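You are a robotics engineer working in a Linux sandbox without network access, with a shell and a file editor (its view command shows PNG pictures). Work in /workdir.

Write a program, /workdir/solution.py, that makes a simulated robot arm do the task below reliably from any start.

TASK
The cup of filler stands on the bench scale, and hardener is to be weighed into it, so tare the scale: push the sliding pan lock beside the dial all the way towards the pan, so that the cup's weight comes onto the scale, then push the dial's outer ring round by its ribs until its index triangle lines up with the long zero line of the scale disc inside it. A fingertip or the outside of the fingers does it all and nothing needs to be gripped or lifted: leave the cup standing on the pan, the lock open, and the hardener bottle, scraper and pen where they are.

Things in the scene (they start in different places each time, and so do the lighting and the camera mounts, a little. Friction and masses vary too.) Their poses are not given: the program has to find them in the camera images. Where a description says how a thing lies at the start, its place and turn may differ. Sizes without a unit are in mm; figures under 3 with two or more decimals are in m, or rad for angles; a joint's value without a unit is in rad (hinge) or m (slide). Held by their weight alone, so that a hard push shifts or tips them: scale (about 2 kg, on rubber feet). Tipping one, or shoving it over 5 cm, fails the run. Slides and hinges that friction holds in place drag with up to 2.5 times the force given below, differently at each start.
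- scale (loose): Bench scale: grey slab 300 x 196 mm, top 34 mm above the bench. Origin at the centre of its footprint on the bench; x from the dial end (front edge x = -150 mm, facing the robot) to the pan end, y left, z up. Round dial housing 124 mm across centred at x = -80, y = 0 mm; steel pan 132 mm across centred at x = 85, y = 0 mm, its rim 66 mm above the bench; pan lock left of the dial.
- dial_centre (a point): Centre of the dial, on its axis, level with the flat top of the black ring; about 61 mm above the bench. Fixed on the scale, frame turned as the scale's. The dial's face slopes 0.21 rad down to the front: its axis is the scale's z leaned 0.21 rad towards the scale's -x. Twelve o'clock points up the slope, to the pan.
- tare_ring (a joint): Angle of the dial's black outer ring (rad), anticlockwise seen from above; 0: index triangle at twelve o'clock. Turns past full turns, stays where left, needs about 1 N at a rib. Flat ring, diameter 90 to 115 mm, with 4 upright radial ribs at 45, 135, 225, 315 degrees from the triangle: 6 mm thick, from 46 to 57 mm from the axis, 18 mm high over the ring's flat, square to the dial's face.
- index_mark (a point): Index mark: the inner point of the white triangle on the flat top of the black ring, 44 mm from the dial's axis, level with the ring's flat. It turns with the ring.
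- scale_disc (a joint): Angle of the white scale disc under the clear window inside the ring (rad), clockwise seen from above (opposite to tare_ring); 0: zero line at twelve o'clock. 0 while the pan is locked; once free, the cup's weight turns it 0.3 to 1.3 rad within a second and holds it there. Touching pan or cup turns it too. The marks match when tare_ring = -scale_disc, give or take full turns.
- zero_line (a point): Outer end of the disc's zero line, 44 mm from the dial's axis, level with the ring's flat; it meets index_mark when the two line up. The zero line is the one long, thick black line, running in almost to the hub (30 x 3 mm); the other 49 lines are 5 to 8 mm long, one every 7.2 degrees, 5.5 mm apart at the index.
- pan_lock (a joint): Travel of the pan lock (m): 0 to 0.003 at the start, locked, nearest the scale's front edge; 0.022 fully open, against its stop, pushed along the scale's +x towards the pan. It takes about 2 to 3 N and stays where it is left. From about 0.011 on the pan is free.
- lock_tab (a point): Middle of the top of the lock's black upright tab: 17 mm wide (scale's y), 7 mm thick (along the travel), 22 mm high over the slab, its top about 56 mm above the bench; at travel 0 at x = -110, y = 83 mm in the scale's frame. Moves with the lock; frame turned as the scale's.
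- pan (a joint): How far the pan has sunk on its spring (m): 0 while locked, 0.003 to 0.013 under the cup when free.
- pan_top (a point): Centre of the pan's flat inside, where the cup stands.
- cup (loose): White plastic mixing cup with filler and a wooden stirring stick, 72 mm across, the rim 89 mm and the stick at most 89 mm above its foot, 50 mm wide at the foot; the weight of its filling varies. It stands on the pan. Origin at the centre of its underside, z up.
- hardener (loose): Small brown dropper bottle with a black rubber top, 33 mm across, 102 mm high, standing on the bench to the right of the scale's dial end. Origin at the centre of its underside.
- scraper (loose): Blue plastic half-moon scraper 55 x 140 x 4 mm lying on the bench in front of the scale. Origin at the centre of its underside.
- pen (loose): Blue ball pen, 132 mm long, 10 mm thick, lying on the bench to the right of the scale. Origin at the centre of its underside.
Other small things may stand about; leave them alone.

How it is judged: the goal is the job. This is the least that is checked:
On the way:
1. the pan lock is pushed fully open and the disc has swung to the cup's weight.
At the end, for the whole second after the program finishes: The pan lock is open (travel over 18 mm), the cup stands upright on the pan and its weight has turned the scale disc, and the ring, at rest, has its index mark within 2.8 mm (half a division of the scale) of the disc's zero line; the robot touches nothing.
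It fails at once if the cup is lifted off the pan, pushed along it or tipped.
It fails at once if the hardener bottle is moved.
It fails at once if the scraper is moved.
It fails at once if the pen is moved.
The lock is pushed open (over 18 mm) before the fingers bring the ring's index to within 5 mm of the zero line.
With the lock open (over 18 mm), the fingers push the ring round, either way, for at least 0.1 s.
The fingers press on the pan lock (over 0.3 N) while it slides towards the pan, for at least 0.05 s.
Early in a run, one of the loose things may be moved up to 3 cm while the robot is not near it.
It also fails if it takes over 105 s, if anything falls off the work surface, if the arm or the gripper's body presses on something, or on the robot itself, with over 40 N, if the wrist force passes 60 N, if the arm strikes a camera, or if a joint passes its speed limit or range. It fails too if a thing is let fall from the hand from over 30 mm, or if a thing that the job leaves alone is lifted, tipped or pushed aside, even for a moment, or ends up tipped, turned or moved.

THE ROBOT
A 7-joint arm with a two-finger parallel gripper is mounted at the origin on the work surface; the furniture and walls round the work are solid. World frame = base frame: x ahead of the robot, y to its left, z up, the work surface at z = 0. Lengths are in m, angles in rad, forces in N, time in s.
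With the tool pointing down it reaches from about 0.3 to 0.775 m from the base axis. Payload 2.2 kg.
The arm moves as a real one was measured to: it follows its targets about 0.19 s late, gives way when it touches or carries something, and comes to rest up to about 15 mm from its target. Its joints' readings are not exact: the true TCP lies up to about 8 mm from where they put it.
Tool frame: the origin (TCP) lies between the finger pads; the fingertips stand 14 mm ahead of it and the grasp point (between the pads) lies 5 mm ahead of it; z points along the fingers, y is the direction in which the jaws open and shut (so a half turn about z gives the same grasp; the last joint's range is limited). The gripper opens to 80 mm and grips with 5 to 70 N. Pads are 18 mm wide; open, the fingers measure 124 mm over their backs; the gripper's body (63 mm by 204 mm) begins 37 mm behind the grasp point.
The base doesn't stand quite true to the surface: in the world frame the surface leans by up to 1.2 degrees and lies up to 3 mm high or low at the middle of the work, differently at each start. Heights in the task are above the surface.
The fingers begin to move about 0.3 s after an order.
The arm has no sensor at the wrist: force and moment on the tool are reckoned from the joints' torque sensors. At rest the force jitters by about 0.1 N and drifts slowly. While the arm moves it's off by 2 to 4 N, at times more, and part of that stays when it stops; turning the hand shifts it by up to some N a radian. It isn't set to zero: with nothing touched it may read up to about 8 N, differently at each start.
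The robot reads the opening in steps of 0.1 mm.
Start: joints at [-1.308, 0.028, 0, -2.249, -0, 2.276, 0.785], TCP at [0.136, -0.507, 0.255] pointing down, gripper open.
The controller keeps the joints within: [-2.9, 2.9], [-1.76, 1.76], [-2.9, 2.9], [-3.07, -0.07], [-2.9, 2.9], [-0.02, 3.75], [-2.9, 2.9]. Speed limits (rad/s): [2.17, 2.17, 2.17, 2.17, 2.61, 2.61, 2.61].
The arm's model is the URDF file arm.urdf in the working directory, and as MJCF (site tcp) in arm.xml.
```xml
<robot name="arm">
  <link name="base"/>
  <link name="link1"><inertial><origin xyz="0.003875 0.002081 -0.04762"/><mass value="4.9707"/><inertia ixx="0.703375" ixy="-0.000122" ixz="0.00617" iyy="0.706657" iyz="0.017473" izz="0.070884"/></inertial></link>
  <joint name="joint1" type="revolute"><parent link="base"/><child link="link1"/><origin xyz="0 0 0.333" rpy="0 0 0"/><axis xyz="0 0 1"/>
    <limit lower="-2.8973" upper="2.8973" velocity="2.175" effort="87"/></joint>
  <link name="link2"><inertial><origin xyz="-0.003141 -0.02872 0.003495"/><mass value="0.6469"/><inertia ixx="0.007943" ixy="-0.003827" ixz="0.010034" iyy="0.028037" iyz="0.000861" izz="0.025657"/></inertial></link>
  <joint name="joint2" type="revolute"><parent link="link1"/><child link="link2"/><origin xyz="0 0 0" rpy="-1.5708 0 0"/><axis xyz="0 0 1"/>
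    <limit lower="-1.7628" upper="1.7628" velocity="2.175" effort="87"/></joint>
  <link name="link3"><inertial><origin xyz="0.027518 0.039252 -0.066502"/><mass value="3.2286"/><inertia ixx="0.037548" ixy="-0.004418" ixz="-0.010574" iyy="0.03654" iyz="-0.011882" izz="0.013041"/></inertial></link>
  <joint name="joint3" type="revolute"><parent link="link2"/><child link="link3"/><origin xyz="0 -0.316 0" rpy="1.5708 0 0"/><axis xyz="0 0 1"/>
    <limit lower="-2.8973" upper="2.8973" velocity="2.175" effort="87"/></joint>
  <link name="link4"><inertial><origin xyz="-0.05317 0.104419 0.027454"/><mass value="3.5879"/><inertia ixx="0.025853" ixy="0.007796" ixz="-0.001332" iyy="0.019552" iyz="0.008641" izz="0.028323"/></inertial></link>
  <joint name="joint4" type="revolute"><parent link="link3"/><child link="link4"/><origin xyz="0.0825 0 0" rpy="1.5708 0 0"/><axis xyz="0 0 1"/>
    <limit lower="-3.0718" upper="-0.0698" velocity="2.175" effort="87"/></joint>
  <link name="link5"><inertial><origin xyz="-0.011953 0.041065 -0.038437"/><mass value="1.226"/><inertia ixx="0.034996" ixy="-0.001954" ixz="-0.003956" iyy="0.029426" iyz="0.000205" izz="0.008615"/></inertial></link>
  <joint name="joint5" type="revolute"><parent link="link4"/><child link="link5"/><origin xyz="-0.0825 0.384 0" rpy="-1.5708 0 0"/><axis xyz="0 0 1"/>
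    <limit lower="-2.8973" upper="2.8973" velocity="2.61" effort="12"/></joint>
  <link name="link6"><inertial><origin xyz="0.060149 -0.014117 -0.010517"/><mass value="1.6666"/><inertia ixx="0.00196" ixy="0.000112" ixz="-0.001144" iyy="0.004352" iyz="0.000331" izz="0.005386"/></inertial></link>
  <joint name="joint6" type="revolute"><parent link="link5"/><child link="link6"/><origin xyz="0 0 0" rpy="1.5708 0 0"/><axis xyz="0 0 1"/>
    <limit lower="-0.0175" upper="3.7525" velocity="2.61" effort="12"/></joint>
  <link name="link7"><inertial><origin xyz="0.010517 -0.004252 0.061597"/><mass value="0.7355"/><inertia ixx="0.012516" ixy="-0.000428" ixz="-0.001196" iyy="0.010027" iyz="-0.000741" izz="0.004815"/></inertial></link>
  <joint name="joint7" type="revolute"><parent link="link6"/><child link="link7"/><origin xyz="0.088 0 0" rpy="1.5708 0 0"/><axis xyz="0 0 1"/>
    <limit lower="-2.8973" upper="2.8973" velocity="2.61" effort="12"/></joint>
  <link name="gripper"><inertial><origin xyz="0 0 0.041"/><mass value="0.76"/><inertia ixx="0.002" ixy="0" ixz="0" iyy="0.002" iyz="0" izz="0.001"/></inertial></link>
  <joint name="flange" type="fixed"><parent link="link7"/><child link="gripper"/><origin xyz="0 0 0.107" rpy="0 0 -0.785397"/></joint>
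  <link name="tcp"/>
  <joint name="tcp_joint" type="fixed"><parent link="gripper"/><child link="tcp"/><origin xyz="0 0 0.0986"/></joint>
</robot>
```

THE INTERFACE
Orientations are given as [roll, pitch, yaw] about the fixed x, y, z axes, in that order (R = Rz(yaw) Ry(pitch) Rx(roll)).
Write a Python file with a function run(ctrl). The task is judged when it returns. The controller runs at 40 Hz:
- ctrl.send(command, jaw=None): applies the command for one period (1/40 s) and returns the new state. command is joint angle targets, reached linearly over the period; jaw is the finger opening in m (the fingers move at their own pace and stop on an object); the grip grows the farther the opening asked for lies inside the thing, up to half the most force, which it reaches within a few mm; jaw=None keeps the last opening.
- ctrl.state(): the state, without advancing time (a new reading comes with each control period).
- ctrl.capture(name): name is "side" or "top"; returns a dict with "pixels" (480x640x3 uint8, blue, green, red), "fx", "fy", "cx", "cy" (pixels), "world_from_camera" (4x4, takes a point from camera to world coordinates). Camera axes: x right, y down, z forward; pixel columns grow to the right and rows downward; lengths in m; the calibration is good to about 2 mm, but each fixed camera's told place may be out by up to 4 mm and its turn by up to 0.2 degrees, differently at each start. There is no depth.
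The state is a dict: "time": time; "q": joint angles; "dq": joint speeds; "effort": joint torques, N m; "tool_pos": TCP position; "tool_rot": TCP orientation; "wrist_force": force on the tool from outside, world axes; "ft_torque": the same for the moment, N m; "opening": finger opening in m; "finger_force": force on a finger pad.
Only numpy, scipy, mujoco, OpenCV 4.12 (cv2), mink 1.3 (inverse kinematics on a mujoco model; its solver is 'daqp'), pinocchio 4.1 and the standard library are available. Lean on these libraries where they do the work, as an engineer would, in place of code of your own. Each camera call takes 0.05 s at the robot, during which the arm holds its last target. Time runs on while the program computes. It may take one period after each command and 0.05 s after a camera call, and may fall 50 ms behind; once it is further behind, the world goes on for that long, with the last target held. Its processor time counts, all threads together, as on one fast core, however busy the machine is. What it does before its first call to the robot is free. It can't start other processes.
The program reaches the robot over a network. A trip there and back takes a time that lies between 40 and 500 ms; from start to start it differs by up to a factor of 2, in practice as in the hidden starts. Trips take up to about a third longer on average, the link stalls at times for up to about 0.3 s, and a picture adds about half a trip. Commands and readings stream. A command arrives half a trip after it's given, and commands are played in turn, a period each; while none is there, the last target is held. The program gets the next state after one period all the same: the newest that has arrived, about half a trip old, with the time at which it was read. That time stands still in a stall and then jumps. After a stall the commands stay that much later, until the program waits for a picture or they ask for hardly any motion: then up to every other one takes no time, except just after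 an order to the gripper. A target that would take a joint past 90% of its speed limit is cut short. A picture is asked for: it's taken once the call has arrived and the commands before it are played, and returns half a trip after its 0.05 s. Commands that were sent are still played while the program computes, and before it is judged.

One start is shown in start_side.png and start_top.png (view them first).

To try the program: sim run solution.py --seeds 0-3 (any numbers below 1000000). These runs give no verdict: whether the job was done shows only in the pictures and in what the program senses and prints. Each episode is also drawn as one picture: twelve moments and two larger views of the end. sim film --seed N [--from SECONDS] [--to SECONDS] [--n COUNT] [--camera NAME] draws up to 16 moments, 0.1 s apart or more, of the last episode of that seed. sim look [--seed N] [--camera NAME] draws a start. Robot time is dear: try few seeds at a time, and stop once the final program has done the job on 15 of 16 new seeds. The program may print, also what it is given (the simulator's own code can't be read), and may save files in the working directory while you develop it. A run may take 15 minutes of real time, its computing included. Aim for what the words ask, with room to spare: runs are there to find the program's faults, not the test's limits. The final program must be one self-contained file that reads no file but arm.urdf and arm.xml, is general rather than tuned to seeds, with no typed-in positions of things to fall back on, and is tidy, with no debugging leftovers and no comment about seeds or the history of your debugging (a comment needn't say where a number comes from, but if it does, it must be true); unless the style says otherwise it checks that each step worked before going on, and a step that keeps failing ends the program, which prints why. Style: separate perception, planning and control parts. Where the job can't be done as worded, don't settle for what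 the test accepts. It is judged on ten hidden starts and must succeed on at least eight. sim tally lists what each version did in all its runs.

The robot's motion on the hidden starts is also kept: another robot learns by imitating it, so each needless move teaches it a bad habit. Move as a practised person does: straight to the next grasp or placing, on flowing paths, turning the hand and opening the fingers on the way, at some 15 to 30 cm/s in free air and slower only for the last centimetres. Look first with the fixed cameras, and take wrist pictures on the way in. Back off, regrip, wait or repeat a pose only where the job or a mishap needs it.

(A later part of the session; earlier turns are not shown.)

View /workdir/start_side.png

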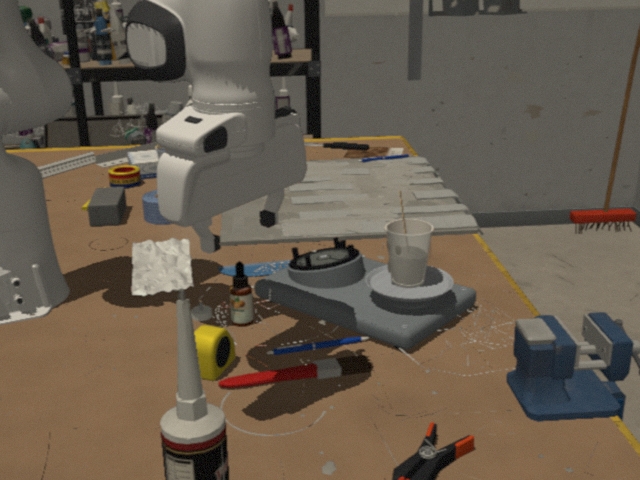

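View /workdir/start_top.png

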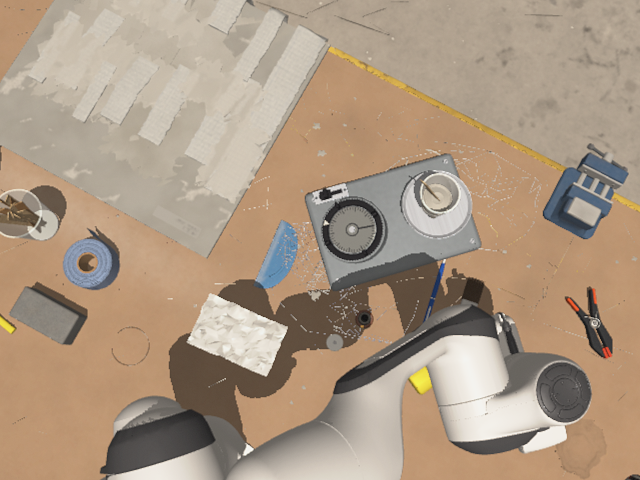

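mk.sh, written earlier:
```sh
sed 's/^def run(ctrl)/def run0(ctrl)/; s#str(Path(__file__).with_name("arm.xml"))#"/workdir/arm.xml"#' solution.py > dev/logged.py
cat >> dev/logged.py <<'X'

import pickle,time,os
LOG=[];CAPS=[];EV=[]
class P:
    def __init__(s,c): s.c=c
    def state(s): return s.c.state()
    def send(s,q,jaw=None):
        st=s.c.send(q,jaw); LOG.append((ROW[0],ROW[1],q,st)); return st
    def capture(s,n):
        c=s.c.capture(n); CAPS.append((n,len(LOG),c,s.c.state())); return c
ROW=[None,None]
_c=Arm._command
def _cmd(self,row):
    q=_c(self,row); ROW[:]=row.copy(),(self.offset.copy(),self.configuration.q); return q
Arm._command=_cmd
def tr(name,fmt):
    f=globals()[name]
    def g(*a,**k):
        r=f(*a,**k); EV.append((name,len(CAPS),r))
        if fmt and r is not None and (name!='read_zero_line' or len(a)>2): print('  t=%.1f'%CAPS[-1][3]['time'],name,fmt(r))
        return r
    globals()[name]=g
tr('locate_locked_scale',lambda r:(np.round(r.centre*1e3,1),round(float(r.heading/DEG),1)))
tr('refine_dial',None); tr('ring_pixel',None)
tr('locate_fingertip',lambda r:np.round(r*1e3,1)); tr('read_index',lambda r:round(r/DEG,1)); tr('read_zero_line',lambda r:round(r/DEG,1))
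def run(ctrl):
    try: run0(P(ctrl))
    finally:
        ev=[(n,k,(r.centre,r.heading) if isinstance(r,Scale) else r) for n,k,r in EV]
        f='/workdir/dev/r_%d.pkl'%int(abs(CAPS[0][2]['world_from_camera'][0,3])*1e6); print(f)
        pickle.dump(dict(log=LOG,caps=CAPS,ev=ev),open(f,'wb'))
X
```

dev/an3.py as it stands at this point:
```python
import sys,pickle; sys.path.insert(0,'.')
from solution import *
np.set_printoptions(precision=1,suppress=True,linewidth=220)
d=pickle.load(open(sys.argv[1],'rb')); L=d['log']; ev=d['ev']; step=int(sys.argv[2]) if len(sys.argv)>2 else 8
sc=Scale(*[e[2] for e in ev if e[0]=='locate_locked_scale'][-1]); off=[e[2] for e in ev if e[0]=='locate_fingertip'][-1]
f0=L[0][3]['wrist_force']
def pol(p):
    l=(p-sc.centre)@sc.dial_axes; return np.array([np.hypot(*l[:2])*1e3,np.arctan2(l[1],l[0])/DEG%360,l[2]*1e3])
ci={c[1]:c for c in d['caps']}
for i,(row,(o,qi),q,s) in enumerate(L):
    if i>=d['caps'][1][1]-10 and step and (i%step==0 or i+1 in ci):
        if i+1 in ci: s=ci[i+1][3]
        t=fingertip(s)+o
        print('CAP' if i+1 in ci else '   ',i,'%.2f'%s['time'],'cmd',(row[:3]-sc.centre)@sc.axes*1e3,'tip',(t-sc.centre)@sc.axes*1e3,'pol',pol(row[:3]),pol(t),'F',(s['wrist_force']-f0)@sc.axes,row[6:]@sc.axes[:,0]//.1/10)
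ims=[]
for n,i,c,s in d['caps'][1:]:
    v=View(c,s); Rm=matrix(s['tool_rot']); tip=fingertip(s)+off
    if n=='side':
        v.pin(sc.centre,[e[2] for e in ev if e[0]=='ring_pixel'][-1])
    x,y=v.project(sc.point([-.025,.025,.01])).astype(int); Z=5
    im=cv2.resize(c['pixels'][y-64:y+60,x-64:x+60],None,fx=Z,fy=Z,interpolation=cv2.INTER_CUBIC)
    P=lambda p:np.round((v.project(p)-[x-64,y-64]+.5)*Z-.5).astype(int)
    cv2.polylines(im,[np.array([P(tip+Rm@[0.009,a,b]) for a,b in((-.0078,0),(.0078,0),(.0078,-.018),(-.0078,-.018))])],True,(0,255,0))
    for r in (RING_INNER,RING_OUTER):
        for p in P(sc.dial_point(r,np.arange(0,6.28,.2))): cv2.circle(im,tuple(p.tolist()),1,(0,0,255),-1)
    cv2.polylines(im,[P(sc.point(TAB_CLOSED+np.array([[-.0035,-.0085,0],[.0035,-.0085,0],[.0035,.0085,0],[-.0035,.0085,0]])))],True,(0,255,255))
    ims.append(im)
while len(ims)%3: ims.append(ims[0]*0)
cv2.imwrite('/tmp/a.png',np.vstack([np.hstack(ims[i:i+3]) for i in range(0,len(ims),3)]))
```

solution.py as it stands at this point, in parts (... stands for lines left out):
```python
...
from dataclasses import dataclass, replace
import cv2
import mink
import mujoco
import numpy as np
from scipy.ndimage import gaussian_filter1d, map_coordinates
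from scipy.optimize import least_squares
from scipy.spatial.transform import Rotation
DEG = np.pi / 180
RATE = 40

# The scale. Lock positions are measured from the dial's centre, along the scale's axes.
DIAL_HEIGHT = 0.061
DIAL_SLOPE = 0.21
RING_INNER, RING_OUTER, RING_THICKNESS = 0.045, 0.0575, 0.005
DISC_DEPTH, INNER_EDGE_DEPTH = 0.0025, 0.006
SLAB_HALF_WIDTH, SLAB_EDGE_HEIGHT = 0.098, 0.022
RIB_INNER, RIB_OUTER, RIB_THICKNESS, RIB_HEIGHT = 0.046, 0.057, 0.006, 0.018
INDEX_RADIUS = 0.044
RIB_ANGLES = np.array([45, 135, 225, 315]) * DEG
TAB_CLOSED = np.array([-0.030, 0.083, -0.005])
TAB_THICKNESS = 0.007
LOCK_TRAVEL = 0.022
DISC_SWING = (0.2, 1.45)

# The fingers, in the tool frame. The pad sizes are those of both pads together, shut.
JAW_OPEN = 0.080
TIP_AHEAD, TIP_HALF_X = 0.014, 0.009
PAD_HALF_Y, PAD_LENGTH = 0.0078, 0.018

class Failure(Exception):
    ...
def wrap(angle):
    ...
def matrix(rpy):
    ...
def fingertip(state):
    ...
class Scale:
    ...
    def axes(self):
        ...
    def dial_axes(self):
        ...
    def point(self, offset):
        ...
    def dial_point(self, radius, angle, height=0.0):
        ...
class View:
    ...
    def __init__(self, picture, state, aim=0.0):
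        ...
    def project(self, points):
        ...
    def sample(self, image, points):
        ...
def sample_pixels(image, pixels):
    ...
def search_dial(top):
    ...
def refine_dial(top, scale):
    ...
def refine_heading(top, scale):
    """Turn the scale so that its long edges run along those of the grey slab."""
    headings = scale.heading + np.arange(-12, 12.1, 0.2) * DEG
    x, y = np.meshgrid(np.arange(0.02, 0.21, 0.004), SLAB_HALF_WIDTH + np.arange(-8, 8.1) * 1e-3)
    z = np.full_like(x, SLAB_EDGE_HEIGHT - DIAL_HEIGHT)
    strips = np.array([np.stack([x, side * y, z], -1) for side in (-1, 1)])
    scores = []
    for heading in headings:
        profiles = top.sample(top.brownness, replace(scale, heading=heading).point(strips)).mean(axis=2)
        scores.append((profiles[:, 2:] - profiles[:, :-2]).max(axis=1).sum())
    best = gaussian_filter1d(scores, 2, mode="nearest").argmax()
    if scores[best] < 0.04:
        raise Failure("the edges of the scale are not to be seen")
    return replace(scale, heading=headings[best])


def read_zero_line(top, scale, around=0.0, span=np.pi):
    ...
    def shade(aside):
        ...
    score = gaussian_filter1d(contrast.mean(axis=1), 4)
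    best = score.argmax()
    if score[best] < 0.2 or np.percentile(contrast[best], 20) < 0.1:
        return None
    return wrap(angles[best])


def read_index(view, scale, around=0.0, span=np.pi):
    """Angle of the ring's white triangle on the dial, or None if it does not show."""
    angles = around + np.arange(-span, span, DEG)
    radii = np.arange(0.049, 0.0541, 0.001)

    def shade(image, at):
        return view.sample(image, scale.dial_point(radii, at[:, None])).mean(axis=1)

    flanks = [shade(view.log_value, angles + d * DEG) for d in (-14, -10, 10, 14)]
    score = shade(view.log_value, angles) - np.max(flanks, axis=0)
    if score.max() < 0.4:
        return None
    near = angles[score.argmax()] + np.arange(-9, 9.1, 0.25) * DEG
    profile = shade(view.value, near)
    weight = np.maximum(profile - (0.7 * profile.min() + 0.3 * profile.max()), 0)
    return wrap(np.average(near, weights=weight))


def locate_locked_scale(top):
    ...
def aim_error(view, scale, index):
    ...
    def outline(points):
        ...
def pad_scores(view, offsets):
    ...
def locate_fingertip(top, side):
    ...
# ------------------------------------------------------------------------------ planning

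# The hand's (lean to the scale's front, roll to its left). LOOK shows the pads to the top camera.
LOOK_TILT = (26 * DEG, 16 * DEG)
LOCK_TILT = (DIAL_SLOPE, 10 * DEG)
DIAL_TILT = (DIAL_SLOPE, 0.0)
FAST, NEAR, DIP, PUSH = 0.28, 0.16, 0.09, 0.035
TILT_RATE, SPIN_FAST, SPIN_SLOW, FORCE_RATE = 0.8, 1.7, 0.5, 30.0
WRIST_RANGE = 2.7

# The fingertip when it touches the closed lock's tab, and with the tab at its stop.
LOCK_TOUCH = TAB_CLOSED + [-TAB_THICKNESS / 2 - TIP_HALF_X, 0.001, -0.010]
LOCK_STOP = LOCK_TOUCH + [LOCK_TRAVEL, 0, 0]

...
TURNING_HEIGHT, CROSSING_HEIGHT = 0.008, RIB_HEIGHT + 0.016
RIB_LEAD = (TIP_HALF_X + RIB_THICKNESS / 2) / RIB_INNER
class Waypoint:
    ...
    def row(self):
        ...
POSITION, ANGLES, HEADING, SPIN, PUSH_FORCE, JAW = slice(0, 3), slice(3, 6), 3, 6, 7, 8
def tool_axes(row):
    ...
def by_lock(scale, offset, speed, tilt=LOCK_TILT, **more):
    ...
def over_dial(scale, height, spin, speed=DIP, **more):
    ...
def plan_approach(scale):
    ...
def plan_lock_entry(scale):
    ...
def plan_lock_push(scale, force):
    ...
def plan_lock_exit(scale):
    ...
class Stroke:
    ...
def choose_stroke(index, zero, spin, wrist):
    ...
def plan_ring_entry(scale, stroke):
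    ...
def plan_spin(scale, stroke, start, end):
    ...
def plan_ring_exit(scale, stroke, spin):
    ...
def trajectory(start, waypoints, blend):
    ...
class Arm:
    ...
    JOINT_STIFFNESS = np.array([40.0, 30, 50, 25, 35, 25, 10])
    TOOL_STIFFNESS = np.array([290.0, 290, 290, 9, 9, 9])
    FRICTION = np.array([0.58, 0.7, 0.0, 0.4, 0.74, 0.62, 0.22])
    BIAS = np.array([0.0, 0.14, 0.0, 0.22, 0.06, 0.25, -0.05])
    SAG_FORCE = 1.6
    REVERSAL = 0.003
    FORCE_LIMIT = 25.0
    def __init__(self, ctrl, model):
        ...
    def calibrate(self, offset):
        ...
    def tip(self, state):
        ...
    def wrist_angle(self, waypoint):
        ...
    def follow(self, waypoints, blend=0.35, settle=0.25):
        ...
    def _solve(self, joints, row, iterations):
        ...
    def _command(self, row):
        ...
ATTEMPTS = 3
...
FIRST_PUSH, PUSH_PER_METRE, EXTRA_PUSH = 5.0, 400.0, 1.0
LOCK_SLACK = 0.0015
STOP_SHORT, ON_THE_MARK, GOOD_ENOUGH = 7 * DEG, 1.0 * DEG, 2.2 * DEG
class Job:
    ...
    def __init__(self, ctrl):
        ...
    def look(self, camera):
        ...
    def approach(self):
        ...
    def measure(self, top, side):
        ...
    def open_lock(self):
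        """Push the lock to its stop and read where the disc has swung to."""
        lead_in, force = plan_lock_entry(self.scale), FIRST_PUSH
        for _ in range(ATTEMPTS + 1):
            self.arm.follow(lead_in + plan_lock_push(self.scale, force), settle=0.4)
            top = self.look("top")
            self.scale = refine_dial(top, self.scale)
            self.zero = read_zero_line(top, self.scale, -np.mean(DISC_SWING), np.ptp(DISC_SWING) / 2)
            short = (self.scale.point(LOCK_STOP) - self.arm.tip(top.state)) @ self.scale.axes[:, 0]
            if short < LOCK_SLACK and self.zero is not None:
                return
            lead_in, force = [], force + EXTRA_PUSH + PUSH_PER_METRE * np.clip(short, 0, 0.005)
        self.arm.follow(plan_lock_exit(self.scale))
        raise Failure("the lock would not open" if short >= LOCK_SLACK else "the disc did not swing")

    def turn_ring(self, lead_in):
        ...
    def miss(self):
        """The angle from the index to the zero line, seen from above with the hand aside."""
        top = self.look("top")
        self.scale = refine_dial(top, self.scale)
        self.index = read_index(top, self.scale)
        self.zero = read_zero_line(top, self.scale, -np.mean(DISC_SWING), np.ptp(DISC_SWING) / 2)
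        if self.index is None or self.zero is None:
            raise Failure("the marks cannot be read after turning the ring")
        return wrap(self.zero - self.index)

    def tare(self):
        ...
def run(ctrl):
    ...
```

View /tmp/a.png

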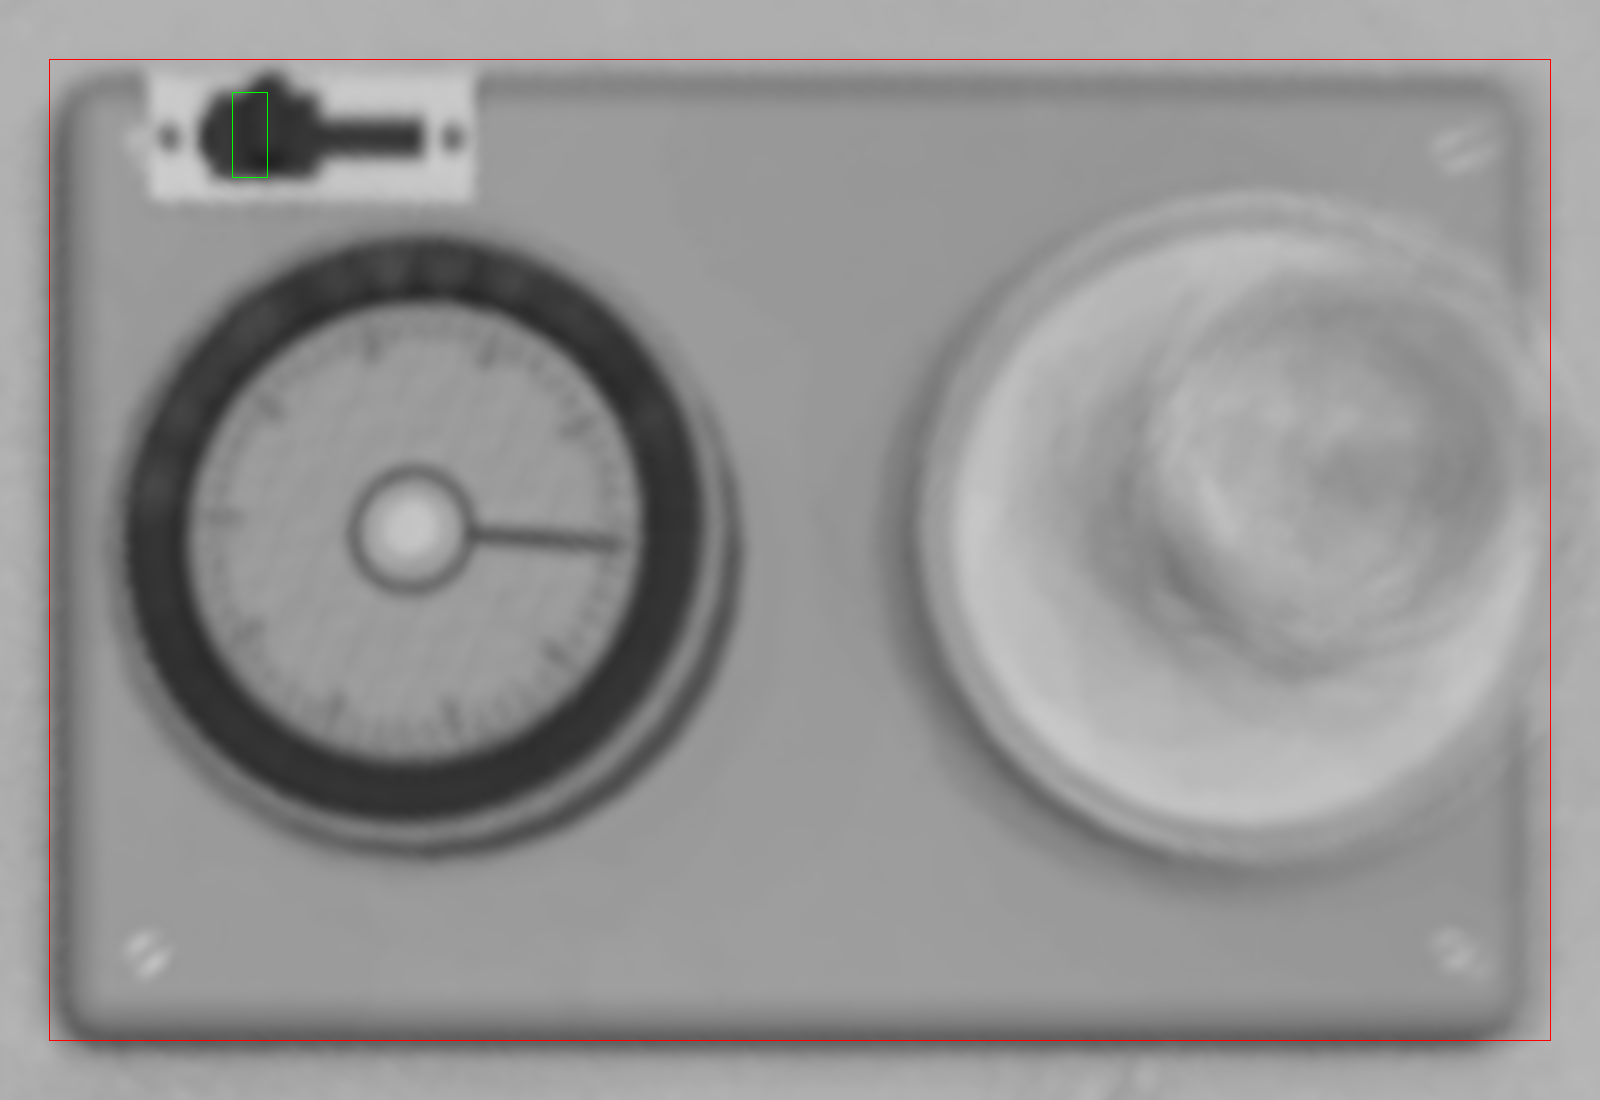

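```bash
cd /workdir; python3 - <<'E'
s=open('solution.py').read()
def rep(a,b,n=1):
    global s
    assert s.count(a)==n,a
    s=s.replace(a,b)
rep("0.0025, 0.006","0.0025, 0.0045")
rep("np.arange(-12, 12.1, 0.2)","np.arange(-16, 16.1, 0.2)")
rep("DISC_SWING = (0.2, 1.45)","LEAST_SWING, MOST_SWING = 0.24, 1.5")
rep("read_zero_line(top, self.scale, -np.mean(DISC_SWING), np.ptp(DISC_SWING) / 2)","read_swung_line(top, self.scale)",2)
rep('''def read_index(view''','''def read_swung_line(top, scale):
    """Angle of the zero line if the cup's weight has turned the disc, or else None."""
    line = read_zero_line(top, scale, -MOST_SWING / 2, MOST_SWING / 2)
    return line if line is not None and line < -LEAST_SWING else None


def read_index(view''')
rep("0.8, 1.7, 0.5, 30.0","0.8, 1.55, 0.5, 30.0")
open('solution.py','w').write(s)
s=open('dev/an3.py').read()
rep("row[6:]@sc.axes[:,0]//.1/10","row[7].round(1),'spin %.1f %.1f'%(row[6]/DEG,np.arctan2(*(matrix(s['tool_rot'])[:,0]@sc.dial_axes)[[1,0]])/DEG%360),'op %.0f'%(s['opening']*1e3)")
rep("v.pin(sc.centre,[e[2] for e in ev if e[0]=='ring_pixel'][-1])","v.principal+=[e[2] for e in ev if e[0]=='aim_error'][-1]")
rep("'pol',pol(row[:3]),pol(t)","'h %.1f %.1f'%(pol(row[:3])[2],pol(t)[2])")
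open('dev/an3.py','w').write(s)
E
mkdir dev/old; mv dev/r_*.pkl dev/old; sh dev/mk.sh; sim run dev/logged.py --seeds 0-1;  python3 dev/an3.py dev/r_220690.pkl 10; cp /tmp/a.png /tmp/b.png; python3 dev/an3.py dev/r_196292.pkl
```

View /tmp/a.png

View /tmp/b.png

```text
seed 0: ran (15.24 s, 0.17 s of it while the program computed)
  peaks (forces smoothed over 0.04 s; joint_speed as a share of its limit): {'wrist_N': 8.78, 'joint_speed': 0.71}
  printed:
      t=0.2 locate_locked_scale (array([ 383. , -224.7,   61. ]), -54.9)
      t=3.6 locate_locked_scale (array([ 383. , -224.7,   61. ]), -54.9)
      t=3.6 read_index 82.0
      t=3.6 locate_fingertip [ 1.5  5.  -6. ]
      t=6.1 read_zero_line -32.4
      t=6.1 choose_stroke (-1, 142, 28)
      t=11.1 read_index -25.0
      t=12.2 read_index -31.6
      t=13.9 read_index -32.8
      t=13.9 read_zero_line -32.4
    Tared: the index is 0.2 mm from the zero line.
    /workdir/dev/r_196292.pkl
seed 1: ran (15.6 s, 0.17 s of it while the program computed)
  peaks (forces smoothed over 0.04 s; joint_speed as a share of its limit): {'wrist_N': 7.5, 'joint_speed': 0.59}
  printed:
      t=0.3 locate_locked_scale (array([ 416. , -193.6,   61. ]), -58.9)
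      t=4.1 locate_locked_scale (array([ 416. , -193.6,   61. ]), -58.9)
      t=4.1 read_index 151.5
      t=4.1 locate_fingertip [-6.5  9.  -2.5]
      t=6.7 read_zero_line -28.9
      t=6.7 choose_stroke (1, 2, 181)
      t=11.2 read_index -36.1
      t=12.4 read_index -29.4
      t=14.2 read_index -29.4
      t=14.2 read_zero_line -29.2
    Tared: the index is 0.2 mm from the zero line.
    /workdir/dev/r_220690.pkl
seed 0 drawn, picture: /workdir/pics/film_8_0.png
seed 1 drawn, picture: /workdir/pics/film_8_1.png
2 run
    110 3.15 cmd [-87.5  84.   40. ] tip [-90.8  77.   42. ] h 57.4 60.0 F [-3.2  3.9  0.3] 0.0 spin 0.0 360.0 op 0
CAP 115 4.06 cmd [-87.5  84.   40. ] tip [-91.6  86.6  36.6] h 57.4 54.9 F [-2.6  2.5  0.6] 0.0 spin 0.0 0.2 op 0
    120 4.28 cmd [-97.4  83.1  35.9] tip [-102.7   85.7   34.1] h 55.4 54.8 F [-2.7  2.4  0.5] 0.0 spin 0.0 0.2 op 0
    130 4.53 cmd [-77.8  83.6  10.6] tip [-102.7   85.7   34.1] h 26.5 54.8 F [-2.7  2.4  0.5] 0.0 spin 0.0 0.2 op 0
    140 4.79 cmd [-56.5  84.  -12.3] tip [-96.7  85.8  29.9] h -0.3 49.4 F [-3.5  3.1  1.8] 0.0 spin 0.0 359.9 op 0
    150 5.04 cmd [-43.7  84.  -15. ] tip [-73.9  82.3   5.1] h -5.5 20.4 F [-1.5  2.4  1.3] 1.1 spin 0.0 359.5 op 0
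    160 5.29 cmd [-34.8  84.  -15. ] tip [-50.7  79.7 -14.6] h -7.4 -3.7 F [-1.8  2.5  0.9] 3.4 spin 0.0 359.4 op 0
    170 5.53 cmd [-26.1  84.  -15. ] tip [-38.8  83.2 -16. ] h -9.2 -7.5 F [-4.5  0.9  1.4] 4.4 spin 0.0 359.5 op 0
    180 5.79 cmd [-20.6  84.  -15. ] tip [-32.1  83.  -15.9] h -10.4 -8.9 F [-4.5  1.   0.6] 5.0 spin 0.0 359.5 op 0
    190 6.04 cmd [-20.5  84.  -15. ] tip [-21.4  82.9 -16. ] h -10.4 -11.2 F [-4.6  0.6  0.3] 5.0 spin 0.0 359.4 op 0
CAP 199 6.67 cmd [-20.5  84.  -15. ] tip [-19.8  83.  -16.2] h -10.4 -11.7 F [-9.3  0.5  3.2] 5.0 spin 0.0 359.5 op 0
    200 6.70 cmd [-20.5  84.  -15. ] tip [-19.7  83.  -16.2] h -10.4 -11.7 F [-9.3  0.5  3.3] 5.0 spin 0.0 359.5 op 0
    210 6.95 cmd [-23.5  84.1 -12.4] tip [-19.8  83.  -16.2] h -7.2 -11.7 F [-9.3  0.6  3.3] 1.9 spin 0.0 359.5 op 0
    220 7.19 cmd [-27.   84.   18.2] tip [-19.9  83.1 -16.2] h 23.4 -11.7 F [-7.4 -0.3  3.1] 0.0 spin -0.0 359.5 op 0
    230 7.45 cmd [-22.9  63.5  36. ] tip [-22.1  86.2 -10.5] h 40.0 -5.6 F [-2.4  0.2 -0.3] 0.0 spin -5.7 359.7 op 0
    240 7.70 cmd [-13.1  24.8  34.4] tip [-22.4  88.9  21.7] h 36.3 25.9 F [-0.8  4.   1.3] 0.0 spin -16.5 358.4 op 1
    250 7.95 cmd [-5.1  0.5 25.1] tip [-16.   58.6  35. ] h 25.6 37.6 F [0.8 2.5 1.9] 0.0 spin -20.4 351.1 op 23
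    260 8.20 cmd [-1.5  0.1  8.6] tip [-5.5 14.8 29.2] h 8.8 29.7 F [-1.3  1.2  1.6] 0.0 spin -9.3 341.5 op 48
    270 8.45 cmd [-1.4  0.1  7.8] tip [-2.3 -2.2 18.8] h 7.9 18.9 F [-1.1  0.3  0.5] 0.0 spin 12.4 342.5 op 73
    280 8.69 cmd [-1.4  0.1  7.8] tip [-4.7 -0.6  6.5] h 7.9 7.4 F [-1.5  0.6  0.6] 0.0 spin 34.6 356.1 op 80
    290 8.94 cmd [-1.4  0.1  7.8] tip [-3.3  0.1  5.4] h 7.9 6.0 F [-3.2  1.3  1.6] 0.0 spin 56.8 17.0 op 80
    300 9.20 cmd [-1.4  0.1  7.8] tip [-3.   0.2  5.6] h 7.9 6.1 F [-1.9  3.3  1.3] 0.0 spin 79.0 39.7 op 80
    310 9.45 cmd [-1.4  0.1  7.8] tip [-2.8  0.5  5.7] h 7.9 6.1 F [-2.9  3.6 -0.9] 0.0 spin 101.2 61.9 op 80
    320 9.69 cmd [-1.4  0.1  7.8] tip [-2.7  0.9  5.7] h 7.9 6.1 F [-4.5  5.3  0.1] 0.0 spin 123.4 83.3 op 80
    330 9.95 cmd [-1.4  0.1  7.8] tip [-2.6  1.2  5.8] h 7.9 6.2 F [-7.1  2.5 -0.9] 0.0 spin 145.6 106.3 op 80
    340 10.20 cmd [-1.4  0.1  7.8] tip [-2.7  1.6  5.9] h 7.9 6.3 F [-7.8  4.4  1.4] 0.0 spin 166.5 128.5 op 80
    350 10.45 cmd [-1.4  0.1  7.8] tip [-2.7  1.7  6. ] h 7.9 6.4 F [-9.   2.9  3.1] 0.0 spin 173.9 150.6 op 80
    360 10.70 cmd [-1.4  0.1  7.8] tip [-2.7  1.9  6. ] h 7.9 6.5 F [-9.   1.9  1.2] 0.0 spin 174.1 167.9 op 80
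CAP 365 11.22 cmd [-1.4  0.1  7.8] tip [-2.8  2.   6. ] h 7.9 6.5 F [-8.3  2.2  1.3] 0.0 spin 174.1 173.6 op 80
    370 11.34 cmd [-1.4  0.1  7.8] tip [-2.8  2.   6. ] h 7.9 6.5 F [-8.2  2.   1. ] 0.0 spin 174.8 173.7 op 80
    380 11.60 cmd [-1.4  0.1  7.8] tip [-2.8  2.   6. ] h 7.9 6.5 F [-8.2  2.1  1.1] 0.0 spin 180.7 173.7 op 80
    390 11.85 cmd [-1.4  0.1  7.8] tip [-2.9  2.1  6. ] h 7.9 6.5 F [-7.8  0.9  1.3] 0.0 spin 181.3 176.6 op 80
CAP 396 12.41 cmd [-1.4  0.1  7.8] tip [-2.9  2.1  6. ] h 7.9 6.5 F [-7.4  0.7  1.2] 0.0 spin 181.3 180.9 op 80
    400 12.51 cmd [-1.4  0.1  7.9] tip [-2.9  2.1  6. ] h 8.0 6.5 F [-7.4  0.7  1.3] 0.0 spin 180.9 180.9 op 80
    410 12.75 cmd [-1.9  0.1 10.5] tip [-2.9  2.1  6. ] h 10.7 6.5 F [-7.4  0.7  1.3] 0.0 spin 171.0 180.9 op 80
    420 12.99 cmd [-12.8   8.3  37.4] tip [-2.9  2.1  6. ] h 39.3 6.5 F [-4.  -0.2 -0.4] 0.0 spin 167.3 178.6 op 80
    430 13.25 cmd [-48.7  57.7  60.8] tip [-1.1  2.7 11.5] h 69.6 11.5 F [-5.8  0.4 -0.7] 0.0 spin 167.3 169.9 op 80
    440 13.50 cmd [-64.7  80.1  70. ] tip [-15.1  24.5  38.8] h 81.9 41.1 F [-6.1 -0.3  1. ] 0.0 spin 167.3 167.3 op 80
    450 13.75 cmd [-64.7  80.1  70. ] tip [-57.   75.1  64.2] h 81.9 74.7 F [-7.9  2.3 -0.8] 0.0 spin 167.3 167.4 op 80
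CAP 451 14.18 cmd [-64.7  80.1  70. ] tip [-67.7  85.8  70.7] h 81.9 83.3 F [-6.9  1.  -1.8] 0.0 spin 167.3 167.3 op 80
    104 2.91 cmd [-87.5  84.   40. ] tip [-92.2  83.9  38.9] h 57.4 57.3 F [-0.5 -1.  -3. ] 0.0 spin 0.0 0.2 op 0
CAP 108 3.58 cmd [-87.5  84.   40. ] tip [-90.9  86.8  36.7] h 57.4 54.9 F [-0.2 -0.8 -2.9] 0.0 spin 0.0 0.3 op 0
    112 3.78 cmd [-90.2  88.   33.1] tip [-94.1  90.9  30.7] h 51.2 49.7 F [-0.2 -0.8 -2.9] 0.0 spin 0.0 0.3 op 0
    120 3.98 cmd [-78.7  86.5  15.6] tip [-94.1  90.9  30.7] h 31.7 49.7 F [-0.3 -0.7 -2.9] 0.0 spin 0.0 0.3 op 0
    128 4.18 cmd [-61.9  84.4  -8.1] tip [-91.3  90.6  28.8] h 5.0 47.2 F [-1.8 -0.2 -2.5] 0.0 spin 0.0 360.0 op 0
    136 4.38 cmd [-49.5  84.  -14.3] tip [-79.1  87.1  12.8] h -3.7 29.0 F [-2.  -2.5 -3.3] 0.1 spin 0.0 359.6 op 0
    144 4.58 cmd [-41.1  84.  -15. ] tip [-58.9  80.9  -7.6] h -6.1 4.8 F [-0.5 -2.  -1.7] 2.0 spin 0.0 359.4 op 0
    152 4.78 cmd [-34.1  84.  -15. ] tip [-45.8  80.9 -15.9] h -7.6 -6.0 F [-1.4 -2.4 -2.1] 3.5 spin 0.0 359.5 op 0
    160 4.98 cmd [-27.1  84.  -15. ] tip [-36.7  83.5 -15.8] h -9.0 -7.8 F [-4.2 -2.7 -2.2] 4.3 spin 0.0 359.5 op 0
    168 5.18 cmd [-21.3  84.  -15. ] tip [-30.3  83.5 -15.7] h -10.2 -9.0 F [-3.7 -3.5 -2.9] 4.9 spin 0.0 359.5 op 0
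    176 5.38 cmd [-20.5  84.  -15. ] tip [-21.9  83.5 -15.7] h -10.4 -10.8 F [-3.9 -2.3 -2.9] 5.0 spin 0.0 359.5 op 0
    184 5.58 cmd [-20.5  84.  -15. ] tip [-19.5  83.5 -16. ] h -10.4 -11.6 F [-9.2 -3.1  2.2] 5.0 spin 0.0 359.5 op 0
CAP 191 6.06 cmd [-20.5  84.  -15. ] tip [-19.5  83.5 -16. ] h -10.4 -11.6 F [-9.2 -3.1  2.2] 5.0 spin 0.0 359.5 op 0
    192 6.08 cmd [-20.5  84.  -15. ] tip [-19.5  83.5 -16. ] h -10.4 -11.6 F [-9.3 -3.1  2.2] 5.0 spin 0.0 359.5 op 0
    200 6.28 cmd [-22.3  84.  -14. ] tip [-19.5  83.5 -16. ] h -9.0 -11.6 F [-9.2 -3.1  2.2] 3.0 spin 0.0 359.5 op 0
    208 6.48 cmd [-25.8  83.9   2.6] tip [-19.5  83.5 -16. ] h 7.9 -11.6 F [-8.5 -3.2  2.2] 0.1 spin 0.0 359.5 op 0
    216 6.68 cmd [-27.3  83.   31. ] tip [-20.6  84.7 -14.3] h 36.0 -9.7 F [-1.6 -2.  -2.5] 0.0 spin 1.8 359.7 op 0
    224 6.88 cmd [-25.8  75.7  36.6] tip [-22.4  88.    2. ] h 41.2 6.6 F [-2.6 -1.  -3. ] 0.0 spin 16.2 359.8 op 0
    232 7.08 cmd [-23.5  66.8  36.2] tip [-21.9  88.6  28.7] h 40.3 32.6 F [-2.2 -1.7 -0.9] 0.0 spin 34.0 4.7 op 4
    240 7.28 cmd [-21.2  57.9  35.8] tip [-22.8  77.1  37.4] h 39.5 41.3 F [-1.5 -1.4 -1.8] 0.0 spin 51.8 19.9 op 24
    248 7.48 cmd [-19.   48.9  35.4] tip [-21.5  66.3  34.7] h 38.6 38.4 F [-0.4 -3.  -2.1] 0.0 spin 69.5 37.1 op 44
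    256 7.68 cmd [-16.7  40.   35. ] tip [-18.9  57.4  33.1] h 37.7 36.3 F [-1.9 -3.7 -1.5] 0.0 spin 87.3 54.8 op 64
    264 7.88 cmd [-14.4  31.1  34.6] tip [-16.3  48.6  33. ] h 36.9 35.6 F [-0.7 -5.1 -0.2] 0.0 spin 105.0 72.5 op 79
    272 8.08 cmd [-12.1  22.1  34.2] tip [-14.   39.7  32.8] h 36.0 35.0 F [-0.1 -5.1 -0.5] 0.0 spin 122.8 90.2 op 80
    280 8.28 cmd [-9.8 13.2 33.8] tip [-12.   31.2  32.5] h 35.2 34.3 F [ 1.2 -7.5  0.5] 0.0 spin 140.6 107.3 op 80
    288 8.48 cmd [-7.6  4.3 33.3] tip [-9.7 21.8 32.1] h 34.1 33.4 F [ 3.5 -6.7  0.1] 0.0 spin 158.1 125.7 op 80
    296 8.68 cmd [-4.5 -0.  24. ] tip [-7.7 13.2 31.6] h 24.5 32.5 F [ 4.  -6.8 -0.3] 0.0 spin 163.5 142.7 op 80
    304 8.88 cmd [-1.4 -0.1  9.7] tip [-5.6  4.1 30.4] h 9.8 30.9 F [ 3.8 -5.8 -0.1] 0.0 spin 155.4 158.7 op 80
    312 9.08 cmd [-1.  -0.1  7.8] tip [-5.3  0.4 22.1] h 7.9 22.8 F [ 4.7 -8.1  0.6] 0.0 spin 138.9 160.4 op 80
    320 9.28 cmd [-1.  -0.1  7.8] tip [-4.6 -0.3  9.4] h 7.9 10.1 F [ 4.4 -7.   1.4] 0.0 spin 121.1 151.2 op 80
    328 9.45 cmd [-1.  -0.1  7.8] tip [-3.6  0.6  5.4] h 7.9 6.1 F [ 1.2 -6.8  0.7] 0.0 spin 103.4 138.1 op 80
    336 9.68 cmd [-1.  -0.1  7.8] tip [-3.9  1.   5.3] h 7.9 6.0 F [ 0.8 -7.6 -0.1] 0.0 spin 85.6 118.9 op 80
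    344 9.88 cmd [-1.  -0.1  7.8] tip [-4.   1.1  5.2] h 7.9 5.9 F [-0.7 -6.1  0.3] 0.0 spin 67.9 104.9 op 80
    352 10.08 cmd [-1.  -0.1  7.8] tip [-4.3  1.8  5.1] h 7.9 5.9 F [-2.4 -4.3 -1.2] 0.0 spin 50.1 87.0 op 80
    360 10.28 cmd [-1.  -0.1  7.8] tip [-4.4  2.4  5. ] h 7.9 5.8 F [-0.4 -3.4 -2.3] 0.0 spin 37.5 69.3 op 80
    368 10.48 cmd [-1.  -0.1  7.8] tip [-3.4  2.9  5.4] h 7.9 6.0 F [-3.4 -2.6 -2.2] 0.0 spin 34.5 51.9 op 80
    376 10.68 cmd [-1.  -0.1  7.8] tip [-3.3  2.9  5.4] h 7.9 6.0 F [-1.7 -2.2 -1.6] 0.0 spin 34.5 39.8 op 80
CAP 381 11.11 cmd [-1.  -0.1  7.8] tip [-3.3  3.   5.5] h 7.9 6.0 F [-2.7 -2.7 -1.4] 0.0 spin 34.5 35.0 op 80
    384 11.18 cmd [-1.  -0.1  7.8] tip [-3.3  3.   5.5] h 7.9 6.0 F [-2.7 -2.6 -1.5] 0.0 spin 34.3 35.0 op 80
    392 11.38 cmd [-1.  -0.1  7.8] tip [-3.3  3.   5.5] h 7.9 6.0 F [-2.8 -2.8 -1.5] 0.0 spin 29.8 34.9 op 80
    400 11.58 cmd [-1.  -0.1  7.8] tip [-3.2  3.   5.5] h 7.9 6.0 F [-2.8 -2.2 -1.8] 0.0 spin 27.1 33.5 op 80
    408 11.78 cmd [-1.  -0.1  7.8] tip [-3.2  3.   5.5] h 7.9 6.0 F [-2.  -1.7 -1.6] 0.0 spin 27.1 29.4 op 80
CAP 413 12.20 cmd [-1.  -0.1  7.8] tip [-3.2  3.   5.5] h 7.9 6.1 F [-1.8 -1.2 -2.2] 0.0 spin 27.1 27.6 op 80
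    416 12.28 cmd [-1.  -0.1  7.8] tip [-3.2  3.   5.5] h 7.9 6.1 F [-1.8 -1.4 -2.2] 0.0 spin 27.3 27.5 op 80
    424 12.47 cmd [-1.2 -0.1  8.8] tip [-3.2  3.   5.5] h 8.8 6.1 F [-2.  -1.4 -2.1] 0.0 spin 33.6 27.5 op 80
    432 12.68 cmd [-4.1  0.2 21.2] tip [-3.1  3.   5.5] h 21.6 6.1 F [-1.6 -2.6 -1.8] 0.0 spin 40.8 28.7 op 80
    440 12.88 cmd [-21.9  20.5  45.3] tip [-1.7  2.2  7. ] h 48.9 7.2 F [-1.5 -3.  -1.8] 0.0 spin 41.1 35.6 op 80
    448 13.07 cmd [-51.9  62.4  62.8] tip [-1.4  4.9 20.3] h 72.2 20.2 F [ 0.1 -4.  -1.2] 0.0 spin 41.1 39.7 op 80
    456 13.28 cmd [-64.3  79.8  70. ] tip [-21.6  34.2  43.9] h 81.8 47.5 F [ 0.1 -6.5 -2.4] 0.0 spin 41.1 40.6 op 80
    464 13.47 cmd [-64.4  79.9  70. ] tip [-53.4  76.1  63.7] h 81.9 73.4 F [-4.2 -4.1 -0.9] 0.0 spin 41.1 41.3 op 80
CAP 468 13.87 cmd [-64.4  79.9  70. ] tip [-64.9  87.   70.6] h 81.9 82.6 F [-1.5 -4.4 -1.4] 0.0 spin 41.1 41.3 op 80
```

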